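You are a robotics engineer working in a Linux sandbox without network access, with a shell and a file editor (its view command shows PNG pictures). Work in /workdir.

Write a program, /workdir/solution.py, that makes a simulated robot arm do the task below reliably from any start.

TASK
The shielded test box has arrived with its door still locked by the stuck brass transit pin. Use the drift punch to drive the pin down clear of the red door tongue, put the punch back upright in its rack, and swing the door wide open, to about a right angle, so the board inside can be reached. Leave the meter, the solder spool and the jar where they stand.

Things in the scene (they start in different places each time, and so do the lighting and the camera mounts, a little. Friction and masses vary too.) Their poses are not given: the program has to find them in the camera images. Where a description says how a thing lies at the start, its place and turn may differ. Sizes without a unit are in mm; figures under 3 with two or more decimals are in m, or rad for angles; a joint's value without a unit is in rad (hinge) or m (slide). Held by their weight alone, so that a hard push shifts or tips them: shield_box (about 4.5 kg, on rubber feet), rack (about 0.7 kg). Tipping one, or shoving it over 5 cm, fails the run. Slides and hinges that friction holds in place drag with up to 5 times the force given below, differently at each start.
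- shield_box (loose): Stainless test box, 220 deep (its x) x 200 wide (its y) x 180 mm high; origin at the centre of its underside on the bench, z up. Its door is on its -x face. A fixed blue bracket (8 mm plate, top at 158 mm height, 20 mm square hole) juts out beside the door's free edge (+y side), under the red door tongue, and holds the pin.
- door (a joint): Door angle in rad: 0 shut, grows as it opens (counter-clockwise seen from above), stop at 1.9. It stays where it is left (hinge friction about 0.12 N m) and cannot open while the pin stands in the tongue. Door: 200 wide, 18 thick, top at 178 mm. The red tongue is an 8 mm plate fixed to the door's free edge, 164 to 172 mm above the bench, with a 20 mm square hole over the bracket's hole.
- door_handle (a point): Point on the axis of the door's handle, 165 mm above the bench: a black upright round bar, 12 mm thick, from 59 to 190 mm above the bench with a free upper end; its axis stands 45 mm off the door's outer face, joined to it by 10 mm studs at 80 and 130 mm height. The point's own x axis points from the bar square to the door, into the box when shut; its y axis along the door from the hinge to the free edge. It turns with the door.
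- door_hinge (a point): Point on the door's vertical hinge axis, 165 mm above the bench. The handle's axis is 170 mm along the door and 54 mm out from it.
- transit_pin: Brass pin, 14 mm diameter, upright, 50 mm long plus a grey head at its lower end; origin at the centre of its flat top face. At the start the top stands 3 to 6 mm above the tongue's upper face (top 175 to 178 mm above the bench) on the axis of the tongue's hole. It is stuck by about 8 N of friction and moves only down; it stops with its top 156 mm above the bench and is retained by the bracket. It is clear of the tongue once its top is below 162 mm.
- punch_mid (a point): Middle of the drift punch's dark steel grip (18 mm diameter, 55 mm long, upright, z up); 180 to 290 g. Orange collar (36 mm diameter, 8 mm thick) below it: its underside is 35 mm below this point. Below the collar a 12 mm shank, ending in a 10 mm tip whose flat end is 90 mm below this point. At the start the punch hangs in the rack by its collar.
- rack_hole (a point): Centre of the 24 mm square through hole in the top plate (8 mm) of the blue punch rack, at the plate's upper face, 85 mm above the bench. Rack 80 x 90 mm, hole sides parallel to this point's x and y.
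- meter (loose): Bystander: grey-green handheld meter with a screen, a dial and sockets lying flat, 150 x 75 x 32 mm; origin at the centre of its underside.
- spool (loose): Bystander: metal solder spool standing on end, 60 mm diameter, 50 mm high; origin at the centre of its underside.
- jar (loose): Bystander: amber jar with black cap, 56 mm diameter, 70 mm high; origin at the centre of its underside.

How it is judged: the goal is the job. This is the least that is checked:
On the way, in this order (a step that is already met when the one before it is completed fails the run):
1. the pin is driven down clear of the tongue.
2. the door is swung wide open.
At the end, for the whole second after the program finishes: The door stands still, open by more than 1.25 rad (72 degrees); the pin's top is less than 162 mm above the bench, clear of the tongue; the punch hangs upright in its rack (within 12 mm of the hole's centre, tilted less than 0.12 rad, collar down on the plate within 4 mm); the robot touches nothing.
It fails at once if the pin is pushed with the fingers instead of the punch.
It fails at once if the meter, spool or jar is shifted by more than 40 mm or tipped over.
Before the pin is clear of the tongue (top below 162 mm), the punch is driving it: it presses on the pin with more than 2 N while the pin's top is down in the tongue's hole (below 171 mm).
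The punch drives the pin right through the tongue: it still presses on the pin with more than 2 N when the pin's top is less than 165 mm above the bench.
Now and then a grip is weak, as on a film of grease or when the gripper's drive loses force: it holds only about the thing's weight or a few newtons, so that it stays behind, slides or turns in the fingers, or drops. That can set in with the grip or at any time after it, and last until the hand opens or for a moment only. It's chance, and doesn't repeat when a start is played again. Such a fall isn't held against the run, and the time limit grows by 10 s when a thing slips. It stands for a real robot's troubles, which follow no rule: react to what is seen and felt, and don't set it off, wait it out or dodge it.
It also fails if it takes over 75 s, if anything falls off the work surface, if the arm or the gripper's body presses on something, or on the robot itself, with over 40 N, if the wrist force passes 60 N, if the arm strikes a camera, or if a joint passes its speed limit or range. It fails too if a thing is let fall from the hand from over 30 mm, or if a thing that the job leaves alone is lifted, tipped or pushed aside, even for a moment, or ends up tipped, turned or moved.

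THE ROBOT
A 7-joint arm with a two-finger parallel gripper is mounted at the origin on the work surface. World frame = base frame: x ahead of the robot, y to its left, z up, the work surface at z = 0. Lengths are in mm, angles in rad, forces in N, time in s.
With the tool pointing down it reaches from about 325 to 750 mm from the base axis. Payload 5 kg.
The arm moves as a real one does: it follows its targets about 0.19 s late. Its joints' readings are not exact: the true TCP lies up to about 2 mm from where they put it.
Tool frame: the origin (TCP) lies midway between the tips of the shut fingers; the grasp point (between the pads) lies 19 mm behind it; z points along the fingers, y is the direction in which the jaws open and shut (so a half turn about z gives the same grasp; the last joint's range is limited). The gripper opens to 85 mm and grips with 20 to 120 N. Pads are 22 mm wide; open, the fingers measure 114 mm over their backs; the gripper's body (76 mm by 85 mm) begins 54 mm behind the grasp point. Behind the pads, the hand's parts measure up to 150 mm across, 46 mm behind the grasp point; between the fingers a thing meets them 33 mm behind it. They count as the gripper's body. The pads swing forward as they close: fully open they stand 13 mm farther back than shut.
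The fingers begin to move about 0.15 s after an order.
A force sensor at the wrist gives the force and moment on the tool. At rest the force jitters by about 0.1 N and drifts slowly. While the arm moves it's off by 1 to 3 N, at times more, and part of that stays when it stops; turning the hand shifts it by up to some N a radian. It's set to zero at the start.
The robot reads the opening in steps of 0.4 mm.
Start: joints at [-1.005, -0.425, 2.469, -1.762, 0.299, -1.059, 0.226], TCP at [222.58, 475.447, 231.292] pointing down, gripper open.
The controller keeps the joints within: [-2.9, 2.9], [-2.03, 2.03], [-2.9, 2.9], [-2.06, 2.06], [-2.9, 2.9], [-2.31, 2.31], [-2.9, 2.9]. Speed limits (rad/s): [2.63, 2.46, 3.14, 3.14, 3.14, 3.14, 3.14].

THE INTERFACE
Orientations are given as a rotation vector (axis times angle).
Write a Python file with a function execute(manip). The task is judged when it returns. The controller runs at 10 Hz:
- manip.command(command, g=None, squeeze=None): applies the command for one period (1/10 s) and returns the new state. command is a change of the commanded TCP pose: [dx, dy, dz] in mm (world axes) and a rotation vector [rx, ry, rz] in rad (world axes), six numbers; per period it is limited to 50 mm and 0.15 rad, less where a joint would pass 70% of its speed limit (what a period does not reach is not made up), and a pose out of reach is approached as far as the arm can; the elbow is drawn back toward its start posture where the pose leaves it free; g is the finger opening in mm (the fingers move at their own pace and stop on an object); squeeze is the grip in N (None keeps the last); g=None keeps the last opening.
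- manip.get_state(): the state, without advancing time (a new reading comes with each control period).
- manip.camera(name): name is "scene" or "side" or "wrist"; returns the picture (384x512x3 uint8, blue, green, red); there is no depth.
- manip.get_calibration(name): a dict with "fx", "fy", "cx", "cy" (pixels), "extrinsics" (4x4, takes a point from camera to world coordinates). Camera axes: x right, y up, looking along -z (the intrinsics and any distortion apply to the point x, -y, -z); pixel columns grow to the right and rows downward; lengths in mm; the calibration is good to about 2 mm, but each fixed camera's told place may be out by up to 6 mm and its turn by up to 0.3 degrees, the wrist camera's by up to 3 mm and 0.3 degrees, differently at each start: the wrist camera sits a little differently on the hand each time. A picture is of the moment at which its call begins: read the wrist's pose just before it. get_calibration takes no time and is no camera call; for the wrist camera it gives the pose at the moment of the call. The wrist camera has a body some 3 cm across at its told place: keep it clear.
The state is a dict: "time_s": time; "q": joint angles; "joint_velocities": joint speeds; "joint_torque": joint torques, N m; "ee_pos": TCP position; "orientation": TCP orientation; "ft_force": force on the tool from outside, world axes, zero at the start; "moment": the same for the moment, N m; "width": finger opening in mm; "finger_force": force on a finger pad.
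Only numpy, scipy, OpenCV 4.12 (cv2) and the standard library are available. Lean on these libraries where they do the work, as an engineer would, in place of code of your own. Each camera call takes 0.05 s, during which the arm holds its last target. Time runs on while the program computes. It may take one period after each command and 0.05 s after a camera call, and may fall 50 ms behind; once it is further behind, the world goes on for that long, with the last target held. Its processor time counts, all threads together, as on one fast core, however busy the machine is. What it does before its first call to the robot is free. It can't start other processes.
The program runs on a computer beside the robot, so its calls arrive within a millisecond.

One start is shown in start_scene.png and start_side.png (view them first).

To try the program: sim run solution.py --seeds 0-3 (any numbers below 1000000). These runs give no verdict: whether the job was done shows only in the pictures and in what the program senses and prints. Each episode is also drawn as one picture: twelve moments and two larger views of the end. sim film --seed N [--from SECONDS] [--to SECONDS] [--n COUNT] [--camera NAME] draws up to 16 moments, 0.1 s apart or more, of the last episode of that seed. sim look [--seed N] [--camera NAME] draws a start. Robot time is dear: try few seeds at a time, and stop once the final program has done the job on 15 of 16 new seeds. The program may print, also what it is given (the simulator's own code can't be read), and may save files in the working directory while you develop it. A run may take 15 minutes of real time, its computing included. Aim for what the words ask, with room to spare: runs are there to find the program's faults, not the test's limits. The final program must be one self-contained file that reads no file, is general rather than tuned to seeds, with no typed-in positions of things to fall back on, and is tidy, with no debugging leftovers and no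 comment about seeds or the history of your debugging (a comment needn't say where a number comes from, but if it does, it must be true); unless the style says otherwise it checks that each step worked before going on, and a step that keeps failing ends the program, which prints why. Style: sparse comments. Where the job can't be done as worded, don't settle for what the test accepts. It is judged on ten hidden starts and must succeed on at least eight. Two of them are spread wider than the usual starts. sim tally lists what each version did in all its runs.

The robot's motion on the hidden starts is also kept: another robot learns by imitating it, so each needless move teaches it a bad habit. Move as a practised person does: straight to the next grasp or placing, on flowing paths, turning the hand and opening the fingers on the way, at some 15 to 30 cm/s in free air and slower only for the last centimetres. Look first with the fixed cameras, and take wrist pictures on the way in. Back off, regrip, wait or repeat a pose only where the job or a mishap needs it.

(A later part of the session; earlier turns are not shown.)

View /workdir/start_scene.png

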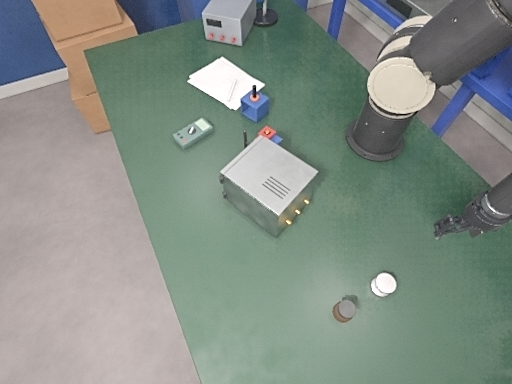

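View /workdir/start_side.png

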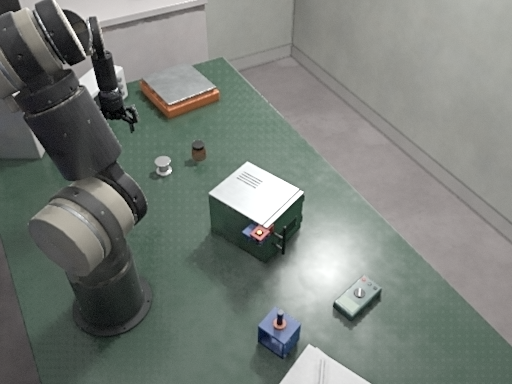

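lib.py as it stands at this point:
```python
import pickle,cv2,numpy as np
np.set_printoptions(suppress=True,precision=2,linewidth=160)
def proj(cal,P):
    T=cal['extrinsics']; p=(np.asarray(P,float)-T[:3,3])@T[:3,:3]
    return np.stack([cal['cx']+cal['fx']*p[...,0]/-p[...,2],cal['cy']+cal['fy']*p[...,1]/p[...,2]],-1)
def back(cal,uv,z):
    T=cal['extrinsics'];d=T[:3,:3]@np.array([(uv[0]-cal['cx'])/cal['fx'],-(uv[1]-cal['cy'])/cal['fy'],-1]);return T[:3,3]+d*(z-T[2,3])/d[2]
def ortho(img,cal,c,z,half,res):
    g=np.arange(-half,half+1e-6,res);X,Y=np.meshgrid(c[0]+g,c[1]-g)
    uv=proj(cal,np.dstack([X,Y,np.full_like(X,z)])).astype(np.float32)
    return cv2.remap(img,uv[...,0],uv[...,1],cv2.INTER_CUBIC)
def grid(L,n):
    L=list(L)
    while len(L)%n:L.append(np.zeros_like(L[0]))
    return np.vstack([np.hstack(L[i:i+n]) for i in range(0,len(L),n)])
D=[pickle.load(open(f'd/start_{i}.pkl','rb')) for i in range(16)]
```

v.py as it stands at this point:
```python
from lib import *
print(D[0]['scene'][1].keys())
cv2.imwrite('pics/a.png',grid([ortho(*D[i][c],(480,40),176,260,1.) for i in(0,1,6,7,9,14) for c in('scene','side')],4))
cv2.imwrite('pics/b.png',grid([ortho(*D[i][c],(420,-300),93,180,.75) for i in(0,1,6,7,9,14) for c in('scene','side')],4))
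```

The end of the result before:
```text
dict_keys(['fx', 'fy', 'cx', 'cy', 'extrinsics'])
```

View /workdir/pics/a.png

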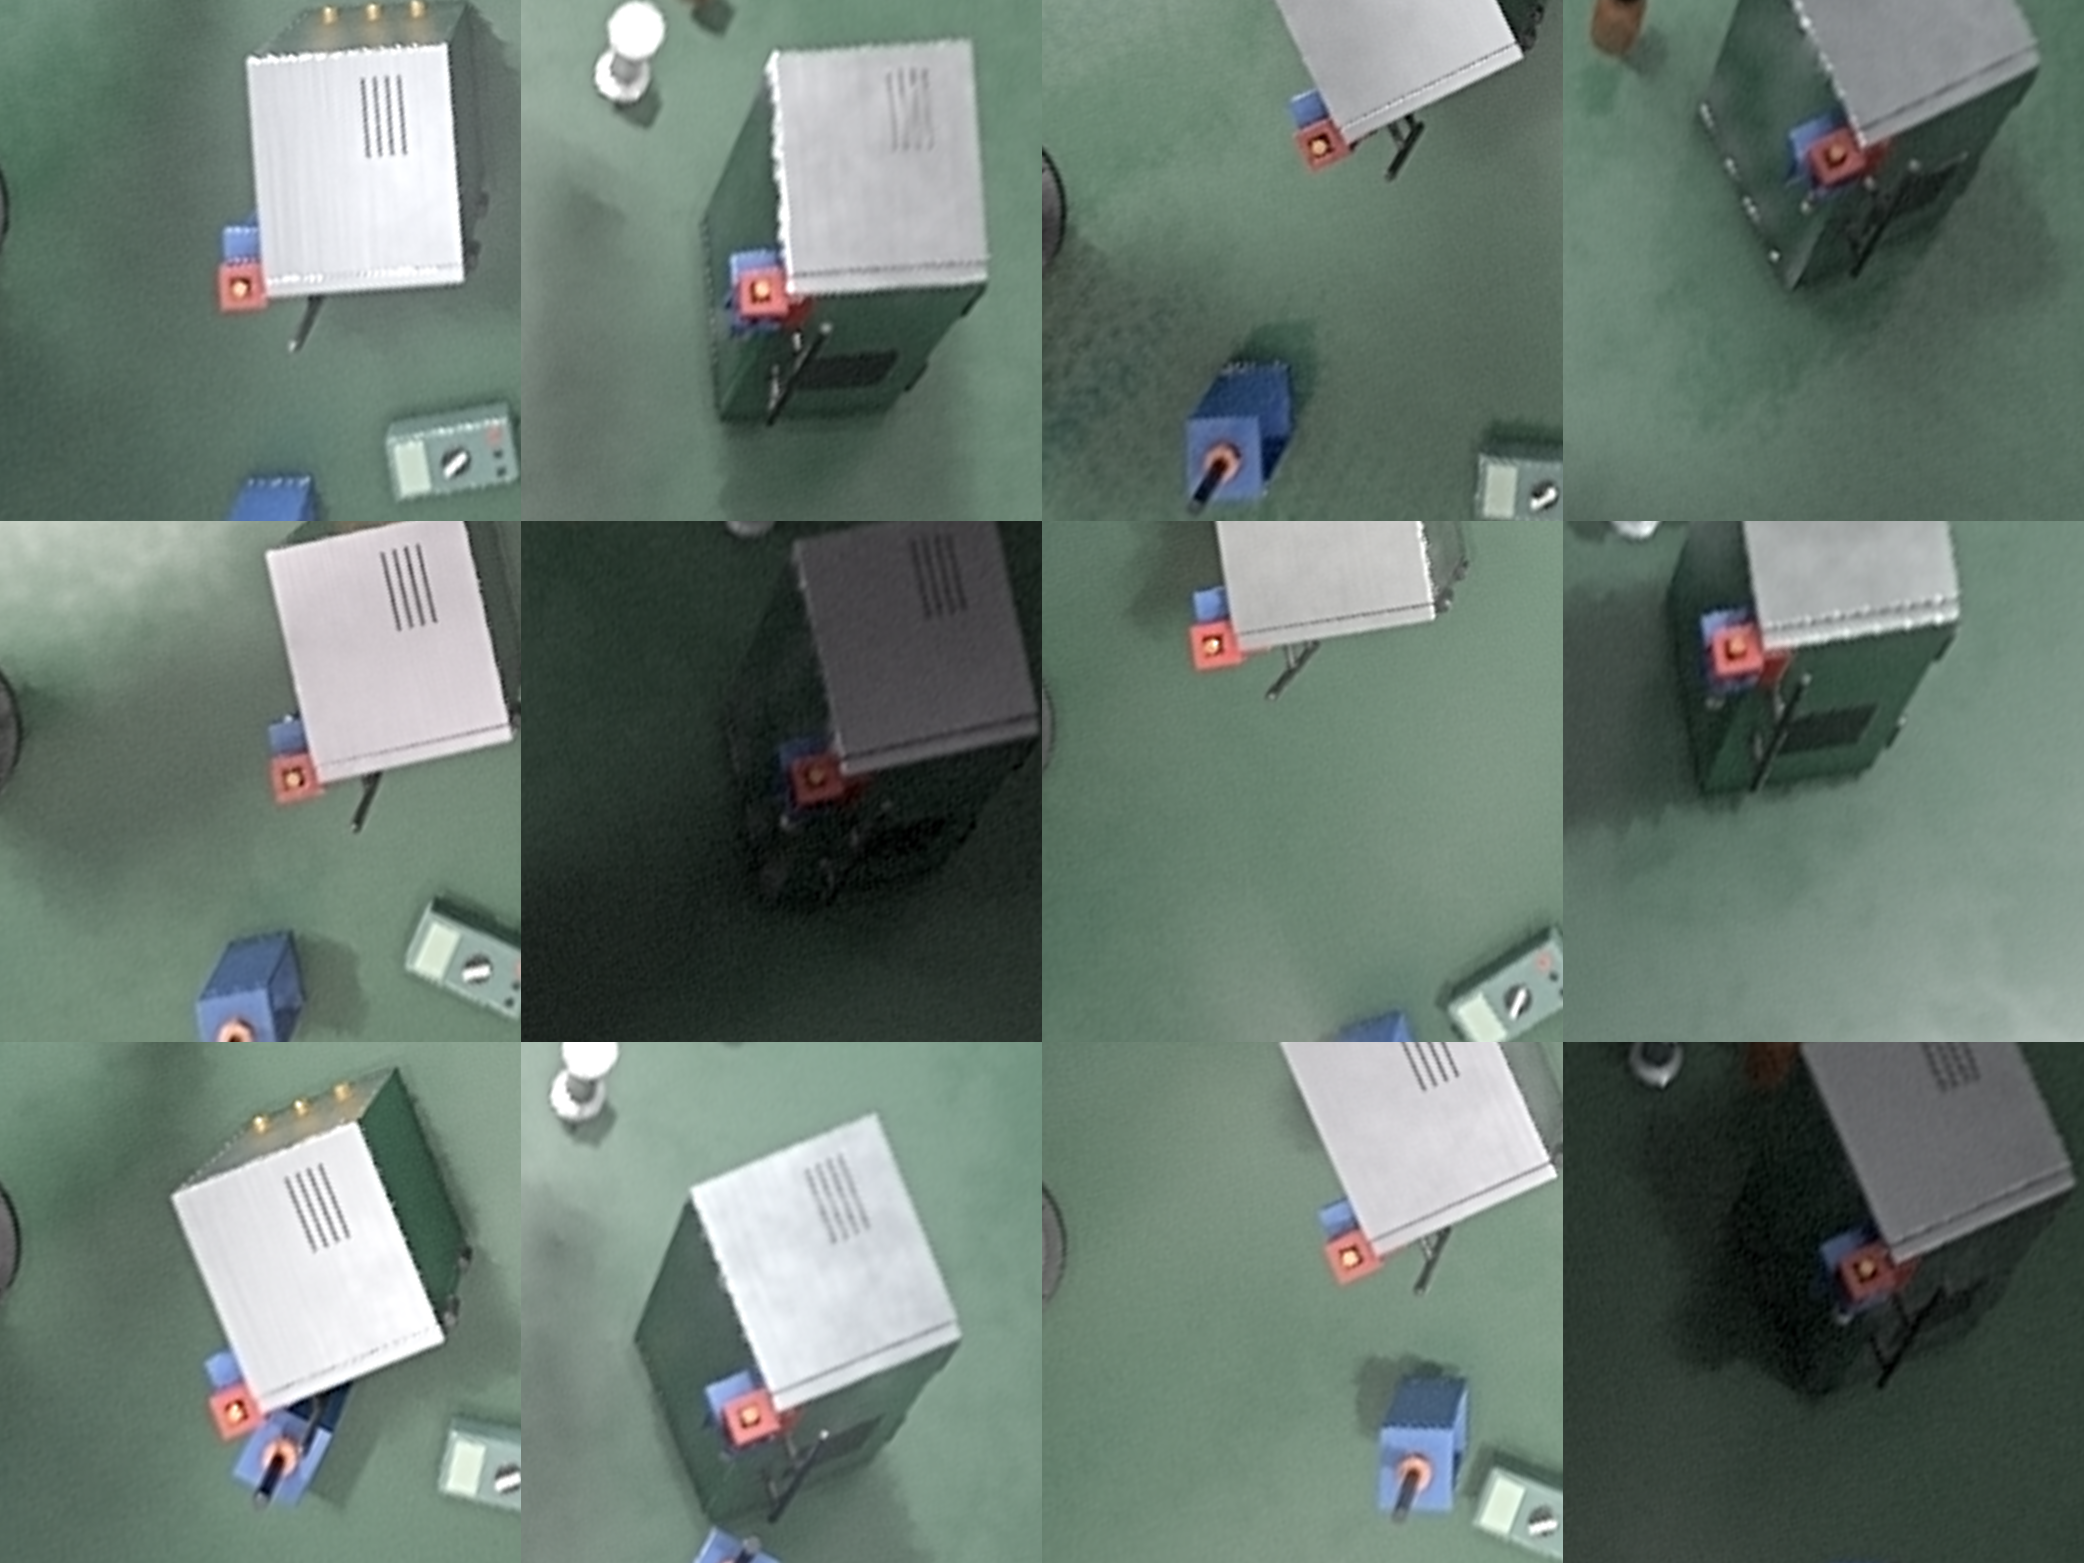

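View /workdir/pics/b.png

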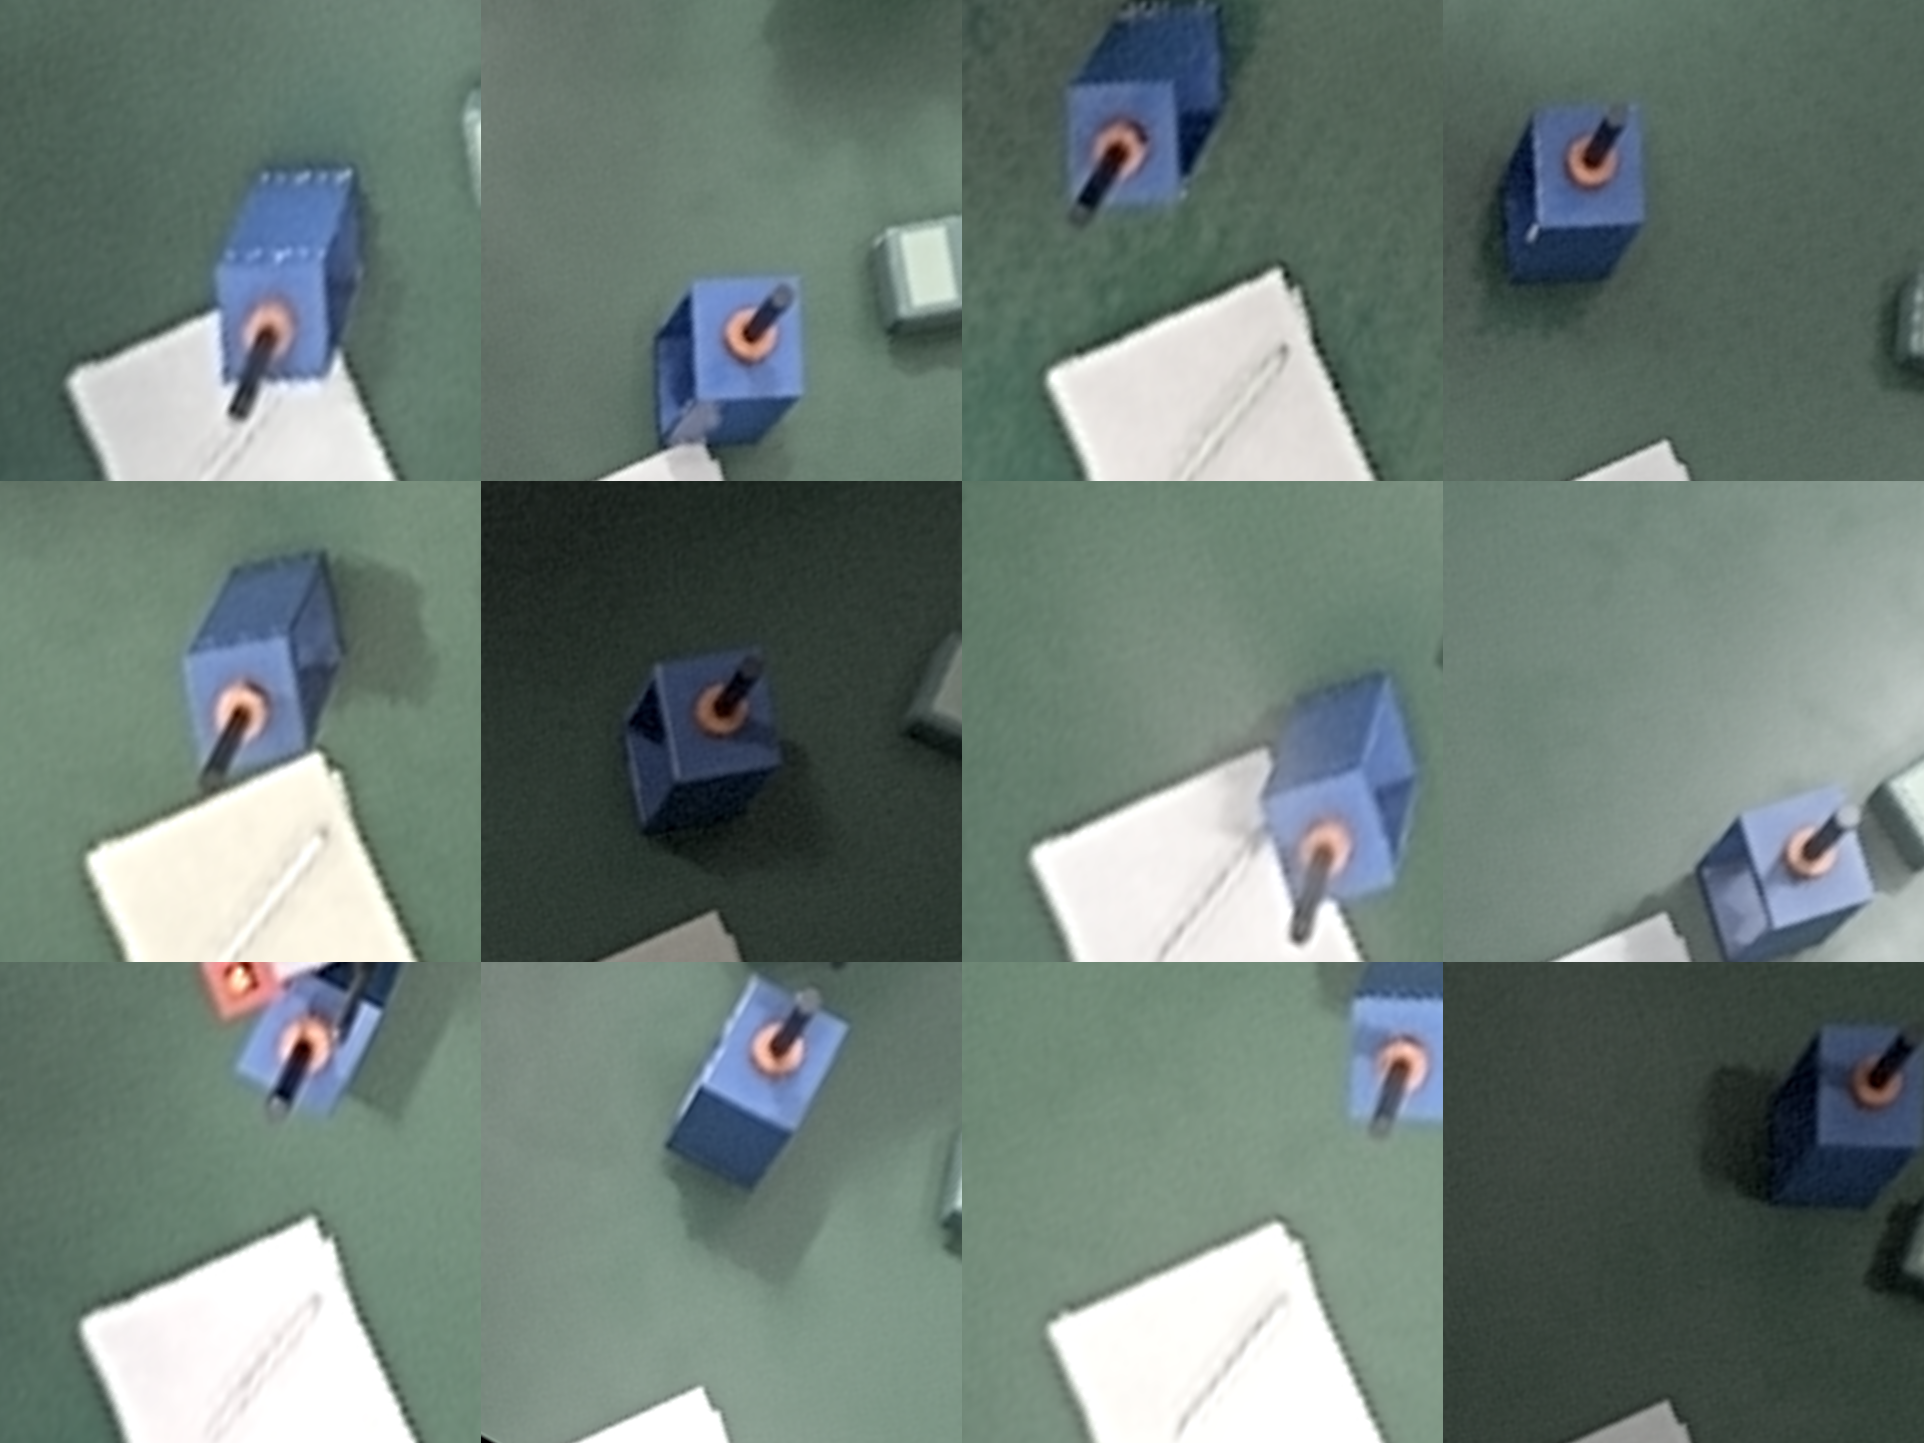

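```bash
cd /workdir; cat > coarse.py <<'E'
import cv2, numpy as np
from scipy import ndimage, optimize
def rot2(a): return np.array([[np.cos(a),-np.sin(a)],[np.sin(a),np.cos(a)]])
class View:
    def __init__(s,img,cal):
        s.img=img.astype(np.float32); s.cal=cal; T=np.asarray(cal['extrinsics']); s.R=T[:3,:3]; s.t=T[:3,3]
    def project(s,P):
        p=(P-s.t)@s.R; c=s.cal; d=np.maximum(-p[...,2],1)
        return np.stack([c['cx']+c['fx']*p[...,0]/d,c['cy']-c['fy']*p[...,1]/d],-1)
    def sample(s,im,xy,z):
        uv=s.project(np.concatenate([xy,np.full(xy.shape[:-1]+(1,),z)],-1)).astype(np.float32)
        o=cv2.remap(im,uv.reshape(-1,uv.shape[-2],2),None,cv2.INTER_LINEAR)
        return o.reshape(xy.shape[:-1]+im.shape[2:])
    def red(s):
        b,g,r=cv2.split(s.img); return np.clip(((r-np.maximum(g,b))/(r+15)-.06)/.12,0,1)
    def blue(s):
        b,g,r=cv2.split(s.img); return np.clip(((b-np.maximum(g,r))/(b+15)-.04)/.1,0,1)
RES=4.
G=np.stack(np.meshgrid(np.arange(100,900,RES),np.arange(-700,700,RES),indexing='ij'),-1)
def spot(views,z,zb,size,sb):
    sc=1
    for v in views:
        r=v.sample(v.red(),G,z); b=v.sample(v.blue(),G,zb)
        f=lambda im,s:cv2.GaussianBlur(im,(0,0),s/RES)
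        sc=sc*np.maximum(f(r,size)-f(r,3*size),0)*np.sqrt(f(b,sb))
    i=np.unravel_index(sc.argmax(),sc.shape)
    s2=sc.copy(); s2[np.linalg.norm(G-G[i],axis=-1)<60]=0
    return G[i],sc[i],s2.max()
PIN=np.array([-121,124.])
def outline():
    P=[];N=[]
    for a,b,n in[((-130,-95),(-130,95),(-1,0)),((110,-95),(110,95),(1,0)),((-125,-100),(105,-100),(0,-1)),((-60,100),(105,100),(0,1))]:
        P.append(np.linspace(a,b,24));N.append(np.tile(n,(24,1)))
    return np.vstack(P)-PIN,np.vstack(N)
def boxfit(v,pin):
    P,N=outline(); L=np.log(v.img.min(2)+10)
    def score(x,w):
        x=np.atleast_2d(x); c,s=np.cos(x[:,2]),np.sin(x[:,2]); R=np.array([[c,s],[-s,c]]).transpose(2,0,1)
        i,o=[v.sample(L,(P+k*w*N)@R+x[:,None,:2],179.) for k in(-1,1)]
        return np.tanh((i-o)*2).mean(1)
    X=np.stack(np.meshgrid(pin[0]+np.arange(-8,9,4),pin[1]+np.arange(-8,9,4),np.arange(-np.pi,np.pi,.04)),-1).reshape(-1,3)
    x=X[score(X,7).argmax()]
    r=optimize.minimize(lambda x:-score(x,2.5)[0]-score(x,5)[0],x,method='Nelder-Mead',options=dict(initial_simplex=x+np.vstack([np.zeros(3),np.diag([3,3,.02])]),xatol=.01,fatol=1e-3))
    return r.x,-r.fun/2
E
cat > v.py <<'E'
from lib import *
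from coarse import *
import time
for i,d in enumerate(D):
    t=time.process_time()
    V=[View(*d[c]) for c in('scene','side')]
    a=spot(V,172.,158.,16,35); b=spot(V,92.,85.,12,30)
    f=[boxfit(v,a[0]) for v in V]
    x=(f[0][0]+f[1][0])/2
    h=x[:2]+rot2(x[2])@[0,-224]; e=h+rot2(x[2]+1.57)@[-54,170]
    print(i,a[0],np.array(a[1:])*100,b[0],np.array(b[1:])*100,*[f"{k[0]*[1,1,57.3]} {k[1]:.2f}" for k in f],'end r',round(np.linalg.norm(e)),'rack d',round(np.linalg.norm(h-b[0])),round(time.process_time()-t,2))
E
OMP_NUM_THREADS=1 python v.py
```

```text
0 [460.  12.] [4.2 0. ] [ 440. -368.] [10.73  0.  ] [460.2   11.47  94.31] 0.87 [459.49   9.7   94.26] 0.71 end r 762 rack d 464 0.23
1 [496. 152.] [3.4 0. ] [ 352. -236.] [9.56 0.  ] [497.98 153.52 115.61] 0.78 [493.11 145.73 115.76] 0.55 end r 828 rack d 594 0.14
2 [496.  88.] [1.13 0.  ] [ 560. -264.] [10.99  0.  ] [486.51  90.21  96.32] 0.84 [498.45  91.46  96.06] 0.81 end r 789 rack d 409 0.15
3 [440.  44.] [3.06 0.  ] [ 348. -256.] [8.7 0. ] [438.86  44.79 107.48] 0.83 [438.21  35.4  107.32] 0.89 end r 756 rack d 474 0.16
4 [464. 164.] [3.25 0.  ] [ 468. -164.] [11.36  0.  ] [463.92 160.81  96.14] 0.85 [462.98 159.39  95.48] 0.63 end r 757 rack d 410 0.16
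5 [460.  40.] [3.73 0.  ] [ 324. -300.] [12.2  0. ] [459.    34.09 100.81] 0.90 [456.58  44.36 100.66] 0.69 end r 766 rack d 520 0.17
6 [516.  48.] [3.44 0.  ] [ 420. -292.] [15.12  0.  ] [512.77  41.12 102.72] 0.86 [517.77  45.12 102.94] 0.77 end r 826 rack d 496 0.13
7 [392. 176.] [3.64 0.  ] [ 512. -396.] [6.96 0.  ] [392.34 174.55  99.12] 0.83 [394.23 173.79  99.13] 0.68 end r 696 rack d 614 0.13
8 [504.  68.] [0.99 0.  ] [ 356. -344.] [7.03 0.  ] [504.43  69.5  111.97] 0.80 [497.15  60.37 111.89] 0.70 end r 822 rack d 606 0.13
9 [452. -72.] [5.22 0.  ] [ 468. -184.] [8.99 0.  ] [455.26 -73.56 112.08] 0.88 [449.15 -72.19 111.69] 0.74 end r 784 rack d 273 0.14
10 [468.  12.] [2.71 0.  ] [ 368. -352.] [10.18  0.  ] [469.75   5.02  96.98] 0.82 [462.09   8.15  97.16] 0.60 end r 773 rack d 502 0.13
11 [472. 164.] [3.27 0.  ] [ 404. -228.] [14.41  0.  ] [468.   155.74  94.98] 0.92 [473.25 163.21  94.85] 0.66 end r 762 rack d 499 0.14
12 [404. 168.] [2.64 0.  ] [ 468. -208.] [10.8  0. ] [406.37 162.51  98.07] 0.91 [398.74 165.37  98.1 ] 0.79 end r 702 rack d 433 0.15
13 [488. -16.] [2.76 0.  ] [ 484. -228.] [12.03  0.  ] [485.11 -14.89  99.99] 0.89 [482.88 -16.36  99.5 ] 0.88 end r 798 rack d 334 0.16
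14 [528.  84.] [3.6 0. ] [ 568. -204.] [7.64 0.  ] [528.33  82.75 113.99] 0.77 [524.81  73.39 113.74] 0.86 end r 850 rack d 407 0.15
15 [476.  20.] [3.07 0.  ] [ 468. -372.] [9.88 0.  ] [473.45  15.72  94.75] 0.88 [470.55  10.24  94.43] 0.81 end r 774 rack d 463 0.14
```

```bash
cd /workdir; (cat coarse.py; cat <<'E'
import pickle
from scipy.spatial.transform import Rotation as Ro
def down(y,t=0): return Ro.from_euler('z',y)*Ro.from_euler('y',-t)*Ro.from_euler('x',np.pi)
def execute(m):
    V=[View(m.camera(c),m.get_calibration(c)) for c in('scene','side')]
    pin=spot(V,172.,158.,16,35)[0]; pu=spot(V,92.,85.,12,30)[0]
    st=m.get_state(); S=dict(p=st['ee_pos'].copy(),R=Ro.from_rotvec(st['orientation'])); log=[];ims=[]
    def pic(tag):
        s=m.get_state();c=m.get_calibration('wrist');ims.append((tag,m.camera('wrist'),c,s));return View(ims[-1][1],c)
    def cmd(c,**k):
        s=m.command(c,**k);log.append((S['p'].copy(),S['R'].as_rotvec(),s))
    def go(p,R,T,every=0,**k):
        p0,R0=S['p'].copy(),S['R'];w=(R*R0.inv()).as_rotvec();n=int(T*10);l=0
        for i in range(1,n+1):
            u=i/n;u=u*u*(3-2*u);S['p']=p0+(np.array(p)-p0)*u;S['R']=Ro.from_rotvec(w*u)*R0
            cmd(np.r_[np.array(p)-p0,w]*(u-l),**k);l=u
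            if every and i%every==0:pic('mv')
    def wait(n,**k):
        for i in range(n):cmd(np.zeros(6),**k)
    go([*pin,270],down(0),2.2,4);wait(6);pic('pin')
    y=np.arctan2(pu[1],pu[0])
    go([*pu,220],down(y),2,4,g=45);wait(6);v=pic('punch')
    g=np.stack(np.meshgrid(np.arange(-40,40,.5),np.arange(-40,40,.5)),-1)+pu
    c,r=cv2.minEnclosingCircle(g[v.sample(v.red(),g,92.)>.5].astype(np.float32));print(pu,c,r);pu=np.array(c)
    go([*pu,165],down(y),.8);wait(5);pic('punch2')
    go([*pu,101],down(y),1);wait(4);pic('open');wait(8,g=0,squeeze=100);pic('grip')
    go([*pu,280],down(y),1.5);wait(4);pic('up')
    go([*pin,280],down(0),2);wait(5);pic('over')
    go([*pin,255],down(0),.6);wait(5);pic('over2')
    go([*pu,260],down(y),2);go([*pu,102],down(y),2.5);wait(8,g=45);go([*pu,300],down(y),1.2)
    go([650*np.cos(-.5),650*np.sin(-.5),165],down(-.5),2)
    go([950*np.cos(-.5),950*np.sin(-.5),165],down(-.5),5);wait(5)
    pickle.dump((log,ims),open('d/p1.pkl','wb'))
E
) > probe1.py; sim run probe1.py --seeds 0
cat > v.py <<'E'
from lib import *
log,ims=pickle.load(open('d/p1.pkl','rb'))
cv2.imwrite('pics/a.png',grid([cv2.putText(i[1].copy(),i[0],(5,20),0,.7,(0,255,255)) for i in ims[2:]],4))
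for p,r,s in log[::3]:print(round(s['time_s'],2),p,s['ee_pos']-p,round(np.hypot(*s['ee_pos'][:2])),s['q'],s['ft_force'],round(s['width'],1),round(s['finger_force'],1))
E
python v.py
```

View /workdir/pics/a.png

```text
seed 0: ran (30.75 s, 0.05 s of it while the program computed)
  peaks (forces smoothed over 0.04 s; joint_speed as a share of its limit): {'wrist_N': 18.94, 'joint_speed': 0.48}
  printed:
    [ 440. -368.] (446.50103759765625, -368.0872802734375) 18.259193420410156
seed 0 drawn, picture: /workdir/pics/film_17_0.png
1 run
0.25 [223.97 472.41 231.27] [-1.43  2.78 -0.23] 525 [-1.01 -0.43  2.47 -1.76  0.3  -1.06  0.23] [-0.08 -0.15  0.03] 85.4 0.0
0.55 [243.24 434.83 234.43] [-12.32  25.08  -3.03] 515 [-0.99 -0.4   2.44 -1.8   0.29 -1.05  0.25] [-0.47  0.92 -1.28] 85.4 0.0
0.9 [279.37 364.35 240.36] [-21.46  44.48  -2.97] 483 [-0.94 -0.29  2.34 -1.92  0.24 -1.03  0.33] [-1.1  -0.24 -0.62] 85.4 0.0
1.25 [325.13 275.09 247.87] [-33.07  59.19  -4.38] 444 [-0.74 -0.16  1.95 -2.05  0.21 -1.03  0.32] [-1.47  1.33 -0.28] 85.4 0.0
1.6 [373.3  181.13 255.77] [-21.59  44.41  -3.69] 418 [-0.95 -0.39  1.72 -2.06  0.43 -1.07  0.04] [0.74 0.46 0.48] 85.4 0.0
1.9 [416.65  96.57 262.89] [-26.2   53.26  -4.42] 418 [-1.14 -0.37  1.69 -2.05  0.42 -1.09  0.02] [ 0.95 -0.46 -0.  ] 85.4 0.0
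2.25 [447.96  35.49 268.02] [-18.3   37.22  -3.19] 436 [-1.38 -0.32  1.77 -2.    0.36 -1.1   0.09] [ 0.83 -0.09  0.91] 85.4 0.0
2.6 [460.  12. 270.] [-5.53  8.46 -0.96] 455 [-1.59 -0.3   1.89 -1.95  0.32 -1.11  0.15] [ 0.11 -1.12 -0.14] 85.4 0.0
2.9 [460.  12. 270.] [-0.46  0.83  0.13] 460 [-1.63 -0.3   1.92 -1.93  0.32 -1.12  0.16] [ 0.53 -0.49  0.01] 85.4 0.0
3.2 [460.  12. 270.] [-0.07  1.24  0.21] 460 [-1.64 -0.3   1.93 -1.93  0.32 -1.12  0.16] [ 0.37 -0.4  -0.1 ] 85.4 0.0
3.55 [458.79 -11.09 266.96] [ 1.2  18.73  2.91] 460 [-1.65 -0.3   1.93 -1.93  0.32 -1.12  0.16] [ 0.62 -0.15 -0.51] 66.2 0.0
3.9 [455.68 -70.08 259.2 ] [ 2.2  36.06  5.18] 459 [-1.74 -0.29  1.95 -1.95  0.31 -1.1   0.16] [ 0.61 -0.35 -0.98] 44.9 0.0
4.25 [ 451.5  -149.6   248.74] [ 1.61 39.58  5.64] 466 [-1.99 -0.3   2.06 -1.95  0.3  -1.07  0.16] [ 0.4  -1.99  0.74] 44.9 0.0
4.55 [ 447.04 -234.24  237.6 ] [ 3.6  53.43  8.38] 486 [-2.27 -0.36  2.18 -1.89  0.34 -1.06  0.13] [ 1.68  1.19 -1.14] 44.9 0.0
4.9 [ 443.12 -308.62  227.81] [ 2.53 43.26  7.11] 519 [-2.58 -0.47  2.3  -1.78  0.4  -1.07  0.09] [ 1.27 -1.01  0.58] 44.9 0.0
5.25 [ 440.56 -357.36  221.4 ] [-2.14 21.73  2.99] 552 [-2.81 -0.58  2.36 -1.65  0.44 -1.1   0.07] [ 0.08 -2.29  0.22] 44.9 0.0
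5.6 [ 440. -368.  220.] [-3.17 -0.41 -0.63] 571 [-2.89 -0.67  2.31 -1.57  0.53 -1.14  0.01] [-0.21 -1.19  0.07] 44.9 0.0
5.9 [ 440. -368.  220.] [1.03 1.43 1.23] 573 [-2.88 -0.68  2.31 -1.56  0.54 -1.14 -0.  ] [ 0.37 -1.16  0.38] 44.9 0.0
6.25 [ 440.28 -368.    217.64] [0.22 0.9  2.66] 573 [-2.88 -0.68  2.31 -1.56  0.54 -1.14 -0.  ] [ 0.15 -0.78 -0.11] 44.9 0.0
6.55 [ 443.25 -368.04  192.5 ] [-0.92  0.63 17.98] 575 [-2.89 -0.7   2.3  -1.57  0.57 -1.12 -0.02] [-0.65 -1.35  0.13] 44.9 0.0
6.85 [ 446.22 -368.08  167.36] [-2.31  0.32 13.  ] 576 [-2.89 -0.78  2.28 -1.58  0.65 -1.09 -0.08] [ 1.19 -0.77  0.53] 44.9 0.0
7.15 [ 446.5  -368.09  165.  ] [-0.85  0.06  0.41] 578 [-2.89 -0.83  2.27 -1.59  0.7  -1.07 -0.12] [ 0.26 -0.36  0.12] 44.9 0.0
7.45 [ 446.5  -368.09  165.  ] [0.64 0.4  1.38] 579 [-2.89 -0.82  2.26 -1.59  0.7  -1.07 -0.13] [ 0.43 -0.75  0.02] 44.9 0.0
7.8 [ 446.5  -368.09  151.18] [ 0.8   0.56 11.32] 579 [-2.89 -0.83  2.26 -1.59  0.71 -1.06 -0.14] [ 0.59 -0.15  0.35] 44.9 0.0
8.1 [ 446.5  -368.09  123.53] [-0.07  0.43 17.05] 578 [-2.89 -0.9   2.24 -1.6   0.79 -1.04 -0.19] [ 0.46 -0.41  0.57] 44.9 0.0
8.4 [ 446.5  -368.09  102.79] [-1.3   0.02 10.19] 578 [-2.9  -0.98  2.2  -1.61  0.89 -1.03 -0.27] [ 0.22 -0.87  0.51] 44.9 0.0
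8.7 [ 446.5  -368.09  101.  ] [-1.   -0.18 -0.1 ] 578 [-2.9  -1.03  2.18 -1.61  0.95 -1.03 -0.31] [ 0.23 -0.89 -0.04] 44.9 0.0
9.05 [ 446.5  -368.09  101.  ] [0.93 0.28 1.29] 579 [-2.9  -1.02  2.18 -1.61  0.95 -1.03 -0.32] [ 0.02 -0.92 -0.03] 44.9 0.0
9.35 [ 446.5  -368.09  101.  ] [0.02 0.02 0.5 ] 579 [-2.9  -1.03  2.18 -1.61  0.95 -1.03 -0.32] [ 2.96  2.36 14.11] 16.0 97.1
9.65 [ 446.5  -368.09  101.  ] [-0.03 -0.07  0.55] 579 [-2.9  -1.03  2.18 -1.61  0.95 -1.03 -0.32] [1.11 1.28 7.87] 16.0 97.3
10.0 [ 446.5  -368.09  109.7 ] [-0.37  0.2  -7.92] 578 [-2.9  -1.03  2.18 -1.61  0.95 -1.04 -0.32] [ 0.68 -0.36 -3.26] 16.0 97.5
10.3 [ 446.5  -368.09  147.41] [ -0.83  -0.18 -24.83] 578 [-2.89 -1.    2.15 -1.6   0.93 -1.08 -0.3 ] [ 0.45 -1.13 -2.76] 15.7 97.5
10.6 [ 446.5  -368.09  199.44] [  0.88   0.48 -31.41] 579 [-2.86 -0.95  2.09 -1.56  0.88 -1.16 -0.27] [ 0.92 -1.23 -2.84] 15.7 97.5
10.9 [ 446.5  -368.09  248.6 ] [  1.07   0.51 -28.31] 579 [-2.85 -0.89  2.03 -1.5   0.82 -1.27 -0.23] [ 1.19 -1.33 -3.07] 15.7 97.5
11.2 [ 446.5  -368.09  277.72] [  0.24   0.   -15.68] 579 [-2.84 -0.83  2.01 -1.44  0.76 -1.34 -0.18] [-0.68  0.01 -3.34] 15.7 97.5
11.5 [ 446.5  -368.09  280.  ] [ 0.22  0.45 -0.54] 579 [-2.84 -0.79  2.02 -1.42  0.71 -1.37 -0.14] [ 0.31 -0.48 -3.47] 15.7 97.5
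11.85 [ 446.6  -365.33  280.  ] [-0.3  -2.58 -0.38] 578 [-2.84 -0.79  2.03 -1.42  0.71 -1.37 -0.13] [ 0.19 -0.88 -2.83] 15.7 97.5
12.15 [ 447.9  -328.56  280.  ] [ -2.26 -26.21  -0.52] 570 [-2.8  -0.77  2.01 -1.45  0.7  -1.36 -0.15] [ 1.17 -1.55 -3.03] 15.7 97.5
12.45 [ 450.3 -261.   280. ] [ -1.63 -43.42   0.12] 542 [-2.64 -0.7   1.99 -1.56  0.65 -1.31 -0.15] [-1.46 -0.78 -1.65] 15.7 97.5
12.75 [ 453.25 -178.04  280.  ] [ -0.91 -51.2    1.14] 507 [-2.39 -0.6   1.94 -1.7   0.59 -1.25 -0.14] [-1.26 -1.48 -1.77] 15.7 97.5
13.05 [456.2  -95.09 280.  ] [ -0.45 -48.9    0.98] 478 [-2.12 -0.54  1.87 -1.8   0.56 -1.22 -0.13] [ 0.48 -1.25 -2.4 ] 15.7 97.5
13.35 [458.6  -27.53 280.  ] [ -0.65 -38.07   0.65] 463 [-1.89 -0.53  1.81 -1.85  0.55 -1.21 -0.12] [ 1.69 -0.3  -2.45] 15.7 97.5
13.65 [459.9    9.24 280.  ] [ -0.41 -18.06   0.53] 460 [-1.76 -0.53  1.79 -1.86  0.56 -1.21 -0.11] [-0.28  0.16 -3.23] 15.7 97.5
13.95 [460.  12. 280.] [-0.3  -1.24  0.13] 460 [-1.72 -0.53  1.8  -1.86  0.55 -1.21 -0.1 ] [-0.32 -0.06 -2.69] 15.7 97.5
14.25 [460.  12. 280.] [ 0.12 -0.67  0.41] 460 [-1.71 -0.52  1.8  -1.86  0.54 -1.2  -0.08] [ 0.15 -0.31 -2.64] 15.7 97.5
14.6 [460.   12.  267.5] [0.21 0.85 9.28] 460 [-1.71 -0.51  1.82 -1.87  0.53 -1.19 -0.07] [ 0.33  0.03 -2.44] 17.1 32.2
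14.9 [460.  12. 255.] [-0.11  0.2   6.41] 460 [-1.73 -0.51  1.86 -1.9   0.54 -1.15 -0.07] [-0.09 -0.67 -3.23] 17.1 32.2
15.2 [460.  12. 255.] [ 0.09 -0.21  0.6 ] 460 [-1.74 -0.52  1.87 -1.91  0.55 -1.13 -0.07] [ 0.08 -0.54 -2.64] 17.1 32.2
15.55 [459.9    9.24 255.04] [0.17 2.95 0.25] 460 [-1.74 -0.51  1.88 -1.91  0.55 -1.13 -0.07] [ 0.15 -0.68 -2.85] 17.1 32.2
15.85 [458.6  -27.53 255.52] [ 1.02 27.   -0.21] 460 [-1.76 -0.51  1.88 -1.91  0.54 -1.13 -0.07] [ 0.64  0.68 -2.99] 17.1 32.2
16.15 [456.2  -95.09 256.41] [ 1.1  43.51 -0.64] 460 [-1.87 -0.5   1.89 -1.91  0.53 -1.12 -0.07] [ 1.18  0.19 -3.72] 17.1 32.3
16.45 [ 453.25 -178.04  257.5 ] [ 2.56 52.43 -0.53] 473 [-2.07 -0.49  1.94 -1.88  0.51 -1.12 -0.06] [-1.31 -1.22 -2.63] 17.1 32.2
16.75 [ 450.3  -261.    258.59] [ 2.46 50.98  0.09] 499 [-2.34 -0.51  2.05 -1.79  0.5  -1.14 -0.04] [-0.03 -0.33 -2.38] 17.1 32.2
17.05 [ 447.9  -328.56  259.48] [ 0.7  38.71  0.37] 534 [-2.61 -0.56  2.17 -1.67  0.49 -1.18 -0.01] [ 1.14 -1.77 -2.16] 17.1 32.2
17.35 [ 446.6  -365.33  259.96] [-1.92 17.1   0.2 ] 565 [-2.8  -0.63  2.24 -1.54  0.51 -1.22  0.01] [ 0.2  -1.26 -3.46] 17.1 32.2
17.65 [ 446.5  -368.09  257.13] [-1.71  0.14  1.83] 577 [-2.87 -0.67  2.24 -1.49  0.54 -1.25  0.01] [ 0.12 -0.7  -3.37] 17.1 32.2
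17.95 [ 446.5  -368.09  243.57] [ 1.59  1.42 10.91] 579 [-2.87 -0.68  2.24 -1.49  0.55 -1.24 -0.  ] [ 0.23  0.31 -1.85] 17.1 32.2
18.25 [ 446.5  -368.09  221.82] [ 0.22  0.52 13.89] 579 [-2.87 -0.7   2.25 -1.52  0.57 -1.2  -0.02] [-0.59 -1.32 -3.03] 17.1 32.2
18.55 [ 446.5  -368.09  195.15] [ 0.23  0.4  17.  ] 579 [-2.88 -0.74  2.26 -1.55  0.61 -1.15 -0.05] [-0.32 -0.43 -2.07] 17.1 32.2
18.85 [ 446.5  -368.09  166.85] [ 0.33  0.95 17.3 ] 578 [-2.89 -0.79  2.26 -1.57  0.67 -1.1  -0.1 ] [ 0.05  0.07 -3.09] 17.1 32.2
19.15 [ 446.5  -368.09  140.18] [ 0.09  0.5  16.33] 578 [-2.89 -0.86  2.24 -1.59  0.74 -1.06 -0.16] [-0.1  -1.35 -2.45] 17.1 32.2
19.45 [ 446.5  -368.09  118.43] [-0.09  0.37 13.04] 578 [-2.89 -0.93  2.22 -1.6   0.83 -1.04 -0.23] [-0.19 -0.07 -2.64] 17.1 32.2
19.75 [ 446.5  -368.09  104.87] [-0.2   0.24  7.79] 578 [-2.9  -0.99  2.2  -1.61  0.91 -1.04 -0.28] [-0.17 -0.81 -2.74] 17.1 32.2
20.05 [ 446.5  -368.09  102.  ] [-0.15  0.09  1.31] 578 [-2.9  -1.02  2.18 -1.61  0.95 -1.04 -0.31] [ 0.12 -0.71 -3.15] 17.1 32.2
20.35 [ 446.5  -368.09  102.  ] [0.47 0.19 0.77] 579 [-2.9  -1.02  2.18 -1.61  0.95 -1.04 -0.32] [ 0.31 -0.51  0.11] 44.9 0.0
20.65 [ 446.5  -368.09  102.  ] [0.34 0.19 0.56] 579 [-2.9  -1.02  2.18 -1.61  0.95 -1.04 -0.32] [ 0.51 -0.59  0.07] 44.9 0.0
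20.95 [ 446.5  -368.09  116.67] [ -0.84   0.29 -13.49] 578 [-2.9  -1.02  2.18 -1.61  0.95 -1.04 -0.32] [ 0.19 -0.62 -0.28] 44.9 0.0
21.25 [ 446.5  -368.09  176.48] [ -0.52  -0.16 -38.75] 578 [-2.88 -0.98  2.13 -1.59  0.91 -1.1  -0.29] [ 1.75 -0.64 -0.03] 44.9 0.0
21.55 [ 446.5  -368.09  248.67] [  1.38   0.48 -42.69] 579 [-2.85 -0.9   2.04 -1.52  0.84 -1.24 -0.24] [-1.31  0.39  0.31] 44.9 0.0
21.85 [ 446.5  -368.09  296.1 ] [  0.82   0.09 -25.26] 579 [-2.84 -0.82  2.   -1.43  0.75 -1.36 -0.17] [ 1.92 -0.62  1.63] 44.9 0.0
22.15 [ 449.97 -366.51  296.22] [-2.05 -0.31  3.25] 579 [-2.84 -0.76  2.03 -1.38  0.68 -1.4  -0.11] [ 0.18 -0.4  -0.05] 44.9 0.0
22.45 [ 465.86 -359.27  278.91] [-11.6   -5.24  10.4 ] 582 [-2.84 -0.78  2.05 -1.38  0.68 -1.39 -0.11] [ 0.08 -0.16  0.22] 44.9 0.0
22.75 [ 490.12 -348.21  252.48] [-15.26  -6.8   17.  ] 593 [-2.83 -0.81  2.08 -1.38  0.7  -1.36 -0.11] [-0.18 -0.27  0.81] 44.9 0.0
23.05 [ 517.73 -335.64  222.41] [-16.97  -7.56  18.62] 607 [-2.83 -0.86  2.12 -1.36  0.73 -1.31 -0.12] [-0.97 -1.01  1.27] 44.9 0.0
23.35 [ 543.66 -323.82  194.16] [-15.23  -6.37  17.36] 623 [-2.83 -0.91  2.17 -1.34  0.75 -1.27 -0.12] [ 0.58 -0.09  0.09] 44.9 0.0
23.65 [ 562.9  -315.06  173.2 ] [-11.22  -4.79  12.41] 638 [-2.84 -0.96  2.21 -1.3   0.77 -1.25 -0.12] [-0.28 -0.77 -0.45] 44.9 0.0
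23.95 [ 570.43 -311.63  165.  ] [-3.9  -1.54  4.15] 647 [-2.84 -0.99  2.23 -1.28  0.78 -1.23 -0.12] [ 1.27 -0.63 -0.3 ] 44.9 0.0
24.25 [ 573.16 -313.12  165.  ] [-1.73  1.2   1.17] 651 [-2.84 -1.    2.24 -1.27  0.78 -1.23 -0.12] [ 0.75 -0.32  0.25] 44.9 0.0
24.55 [ 580.89 -317.34  165.  ] [-4.65  3.03  0.68] 656 [-2.85 -1.01  2.24 -1.24  0.78 -1.24 -0.12] [ 0.32 -0.36  0.15] 44.9 0.0
24.85 [ 592.95 -323.93  165.  ] [-7.35  4.89  0.32] 667 [-2.87 -1.04  2.23 -1.19  0.8  -1.26 -0.11] [ 0.43 -0.59 -0.37] 44.9 0.0
25.15 [ 608.64 -332.5   165.  ] [-9.4   6.89  3.48] 682 [-2.9  -1.13  2.11 -1.1   0.93 -1.35 -0.15] [ 0.2  -0.45  0.64] 44.9 0.0
25.45 [ 627.3  -342.69  165.  ] [-19.04  15.85  -4.9 ] 691 [-2.9  -1.2   2.03 -1.05  1.   -1.38 -0.16] [ 0.07 -0.41 -0.64] 44.9 0.0
25.75 [ 648.22 -354.13  165.  ] [-25.07  28.7    2.24] 703 [-2.9  -1.2   2.04 -1.02  1.   -1.38 -0.14] [-0.21 -0.38  1.21] 44.9 0.0
26.05 [ 670.74 -366.43  165.  ] [-36.49  41.69  -4.07] 713 [-2.9  -1.21  2.05 -0.99  0.99 -1.37 -0.11] [-0.13 -0.92  0.12] 44.9 0.0
26.35 [ 694.17 -379.23  165.  ] [-46.29  55.62  -4.24] 724 [-2.9  -1.22  2.06 -0.96  0.98 -1.35 -0.08] [ 0.45 -1.06 -0.06] 44.9 0.0
26.65 [ 717.83 -392.15  165.  ] [-57.11  69.72  -6.71] 735 [-2.9  -1.23  2.07 -0.93  0.96 -1.34 -0.05] [ 0.26 -0.14  0.17] 44.9 0.0
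26.95 [ 741.03 -404.83  165.  ] [-67.69  83.31  -8.25] 746 [-2.9  -1.24  2.08 -0.9   0.95 -1.33 -0.02] [ 0.05 -0.5  -0.01] 44.9 0.0
27.25 [ 763.1  -416.88  165.  ] [-78.06  96.09 -10.2 ] 756 [-2.9  -1.25  2.09 -0.88  0.93 -1.31  0.01] [ 0.4  -0.89 -0.45] 44.9 0.0
27.55 [ 783.34 -427.94  165.  ] [-87.59 107.73 -11.91] 766 [-2.9  -1.25  2.1  -0.86  0.92 -1.3   0.03] [ 0.34 -0.13 -0.29] 44.9 0.0
27.85 [ 801.08 -437.63  165.  ] [-95.95 117.83 -13.55] 774 [-2.9  -1.26  2.11 -0.84  0.9  -1.29  0.06] [-0.34 -0.52  0.27] 44.9 0.0
28.15 [ 815.64 -445.59  165.  ] [-102.64  126.06  -14.95] 781 [-2.9  -1.27  2.12 -0.82  0.89 -1.27  0.07] [ 0.71 -0.36 -0.7 ] 44.9 0.0
28.45 [ 826.33 -451.43  165.  ] [-107.21  132.07  -16.08] 787 [-2.9  -1.27  2.12 -0.81  0.88 -1.27  0.09] [-0.08 -0.52  0.06] 44.9 0.0
28.75 [ 832.47 -454.78  165.  ] [-109.21  135.52  -16.85] 791 [-2.9  -1.27  2.13 -0.8   0.87 -1.26  0.1 ] [-0.03 -0.46  0.18] 44.9 0.0
29.05 [ 833.7  -455.45  165.  ] [-108.55  136.13  -17.22] 792 [-2.9  -1.27  2.13 -0.8   0.87 -1.26  0.1 ] [ 0.13 -0.2   0.32] 44.9 0.0
29.35 [ 833.7  -455.45  165.  ] [-107.79  136.8   -17.03] 793 [-2.9  -1.27  2.15 -0.8   0.85 -1.25  0.11] [ 0.32 -0.42  0.81] 44.9 0.0
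```

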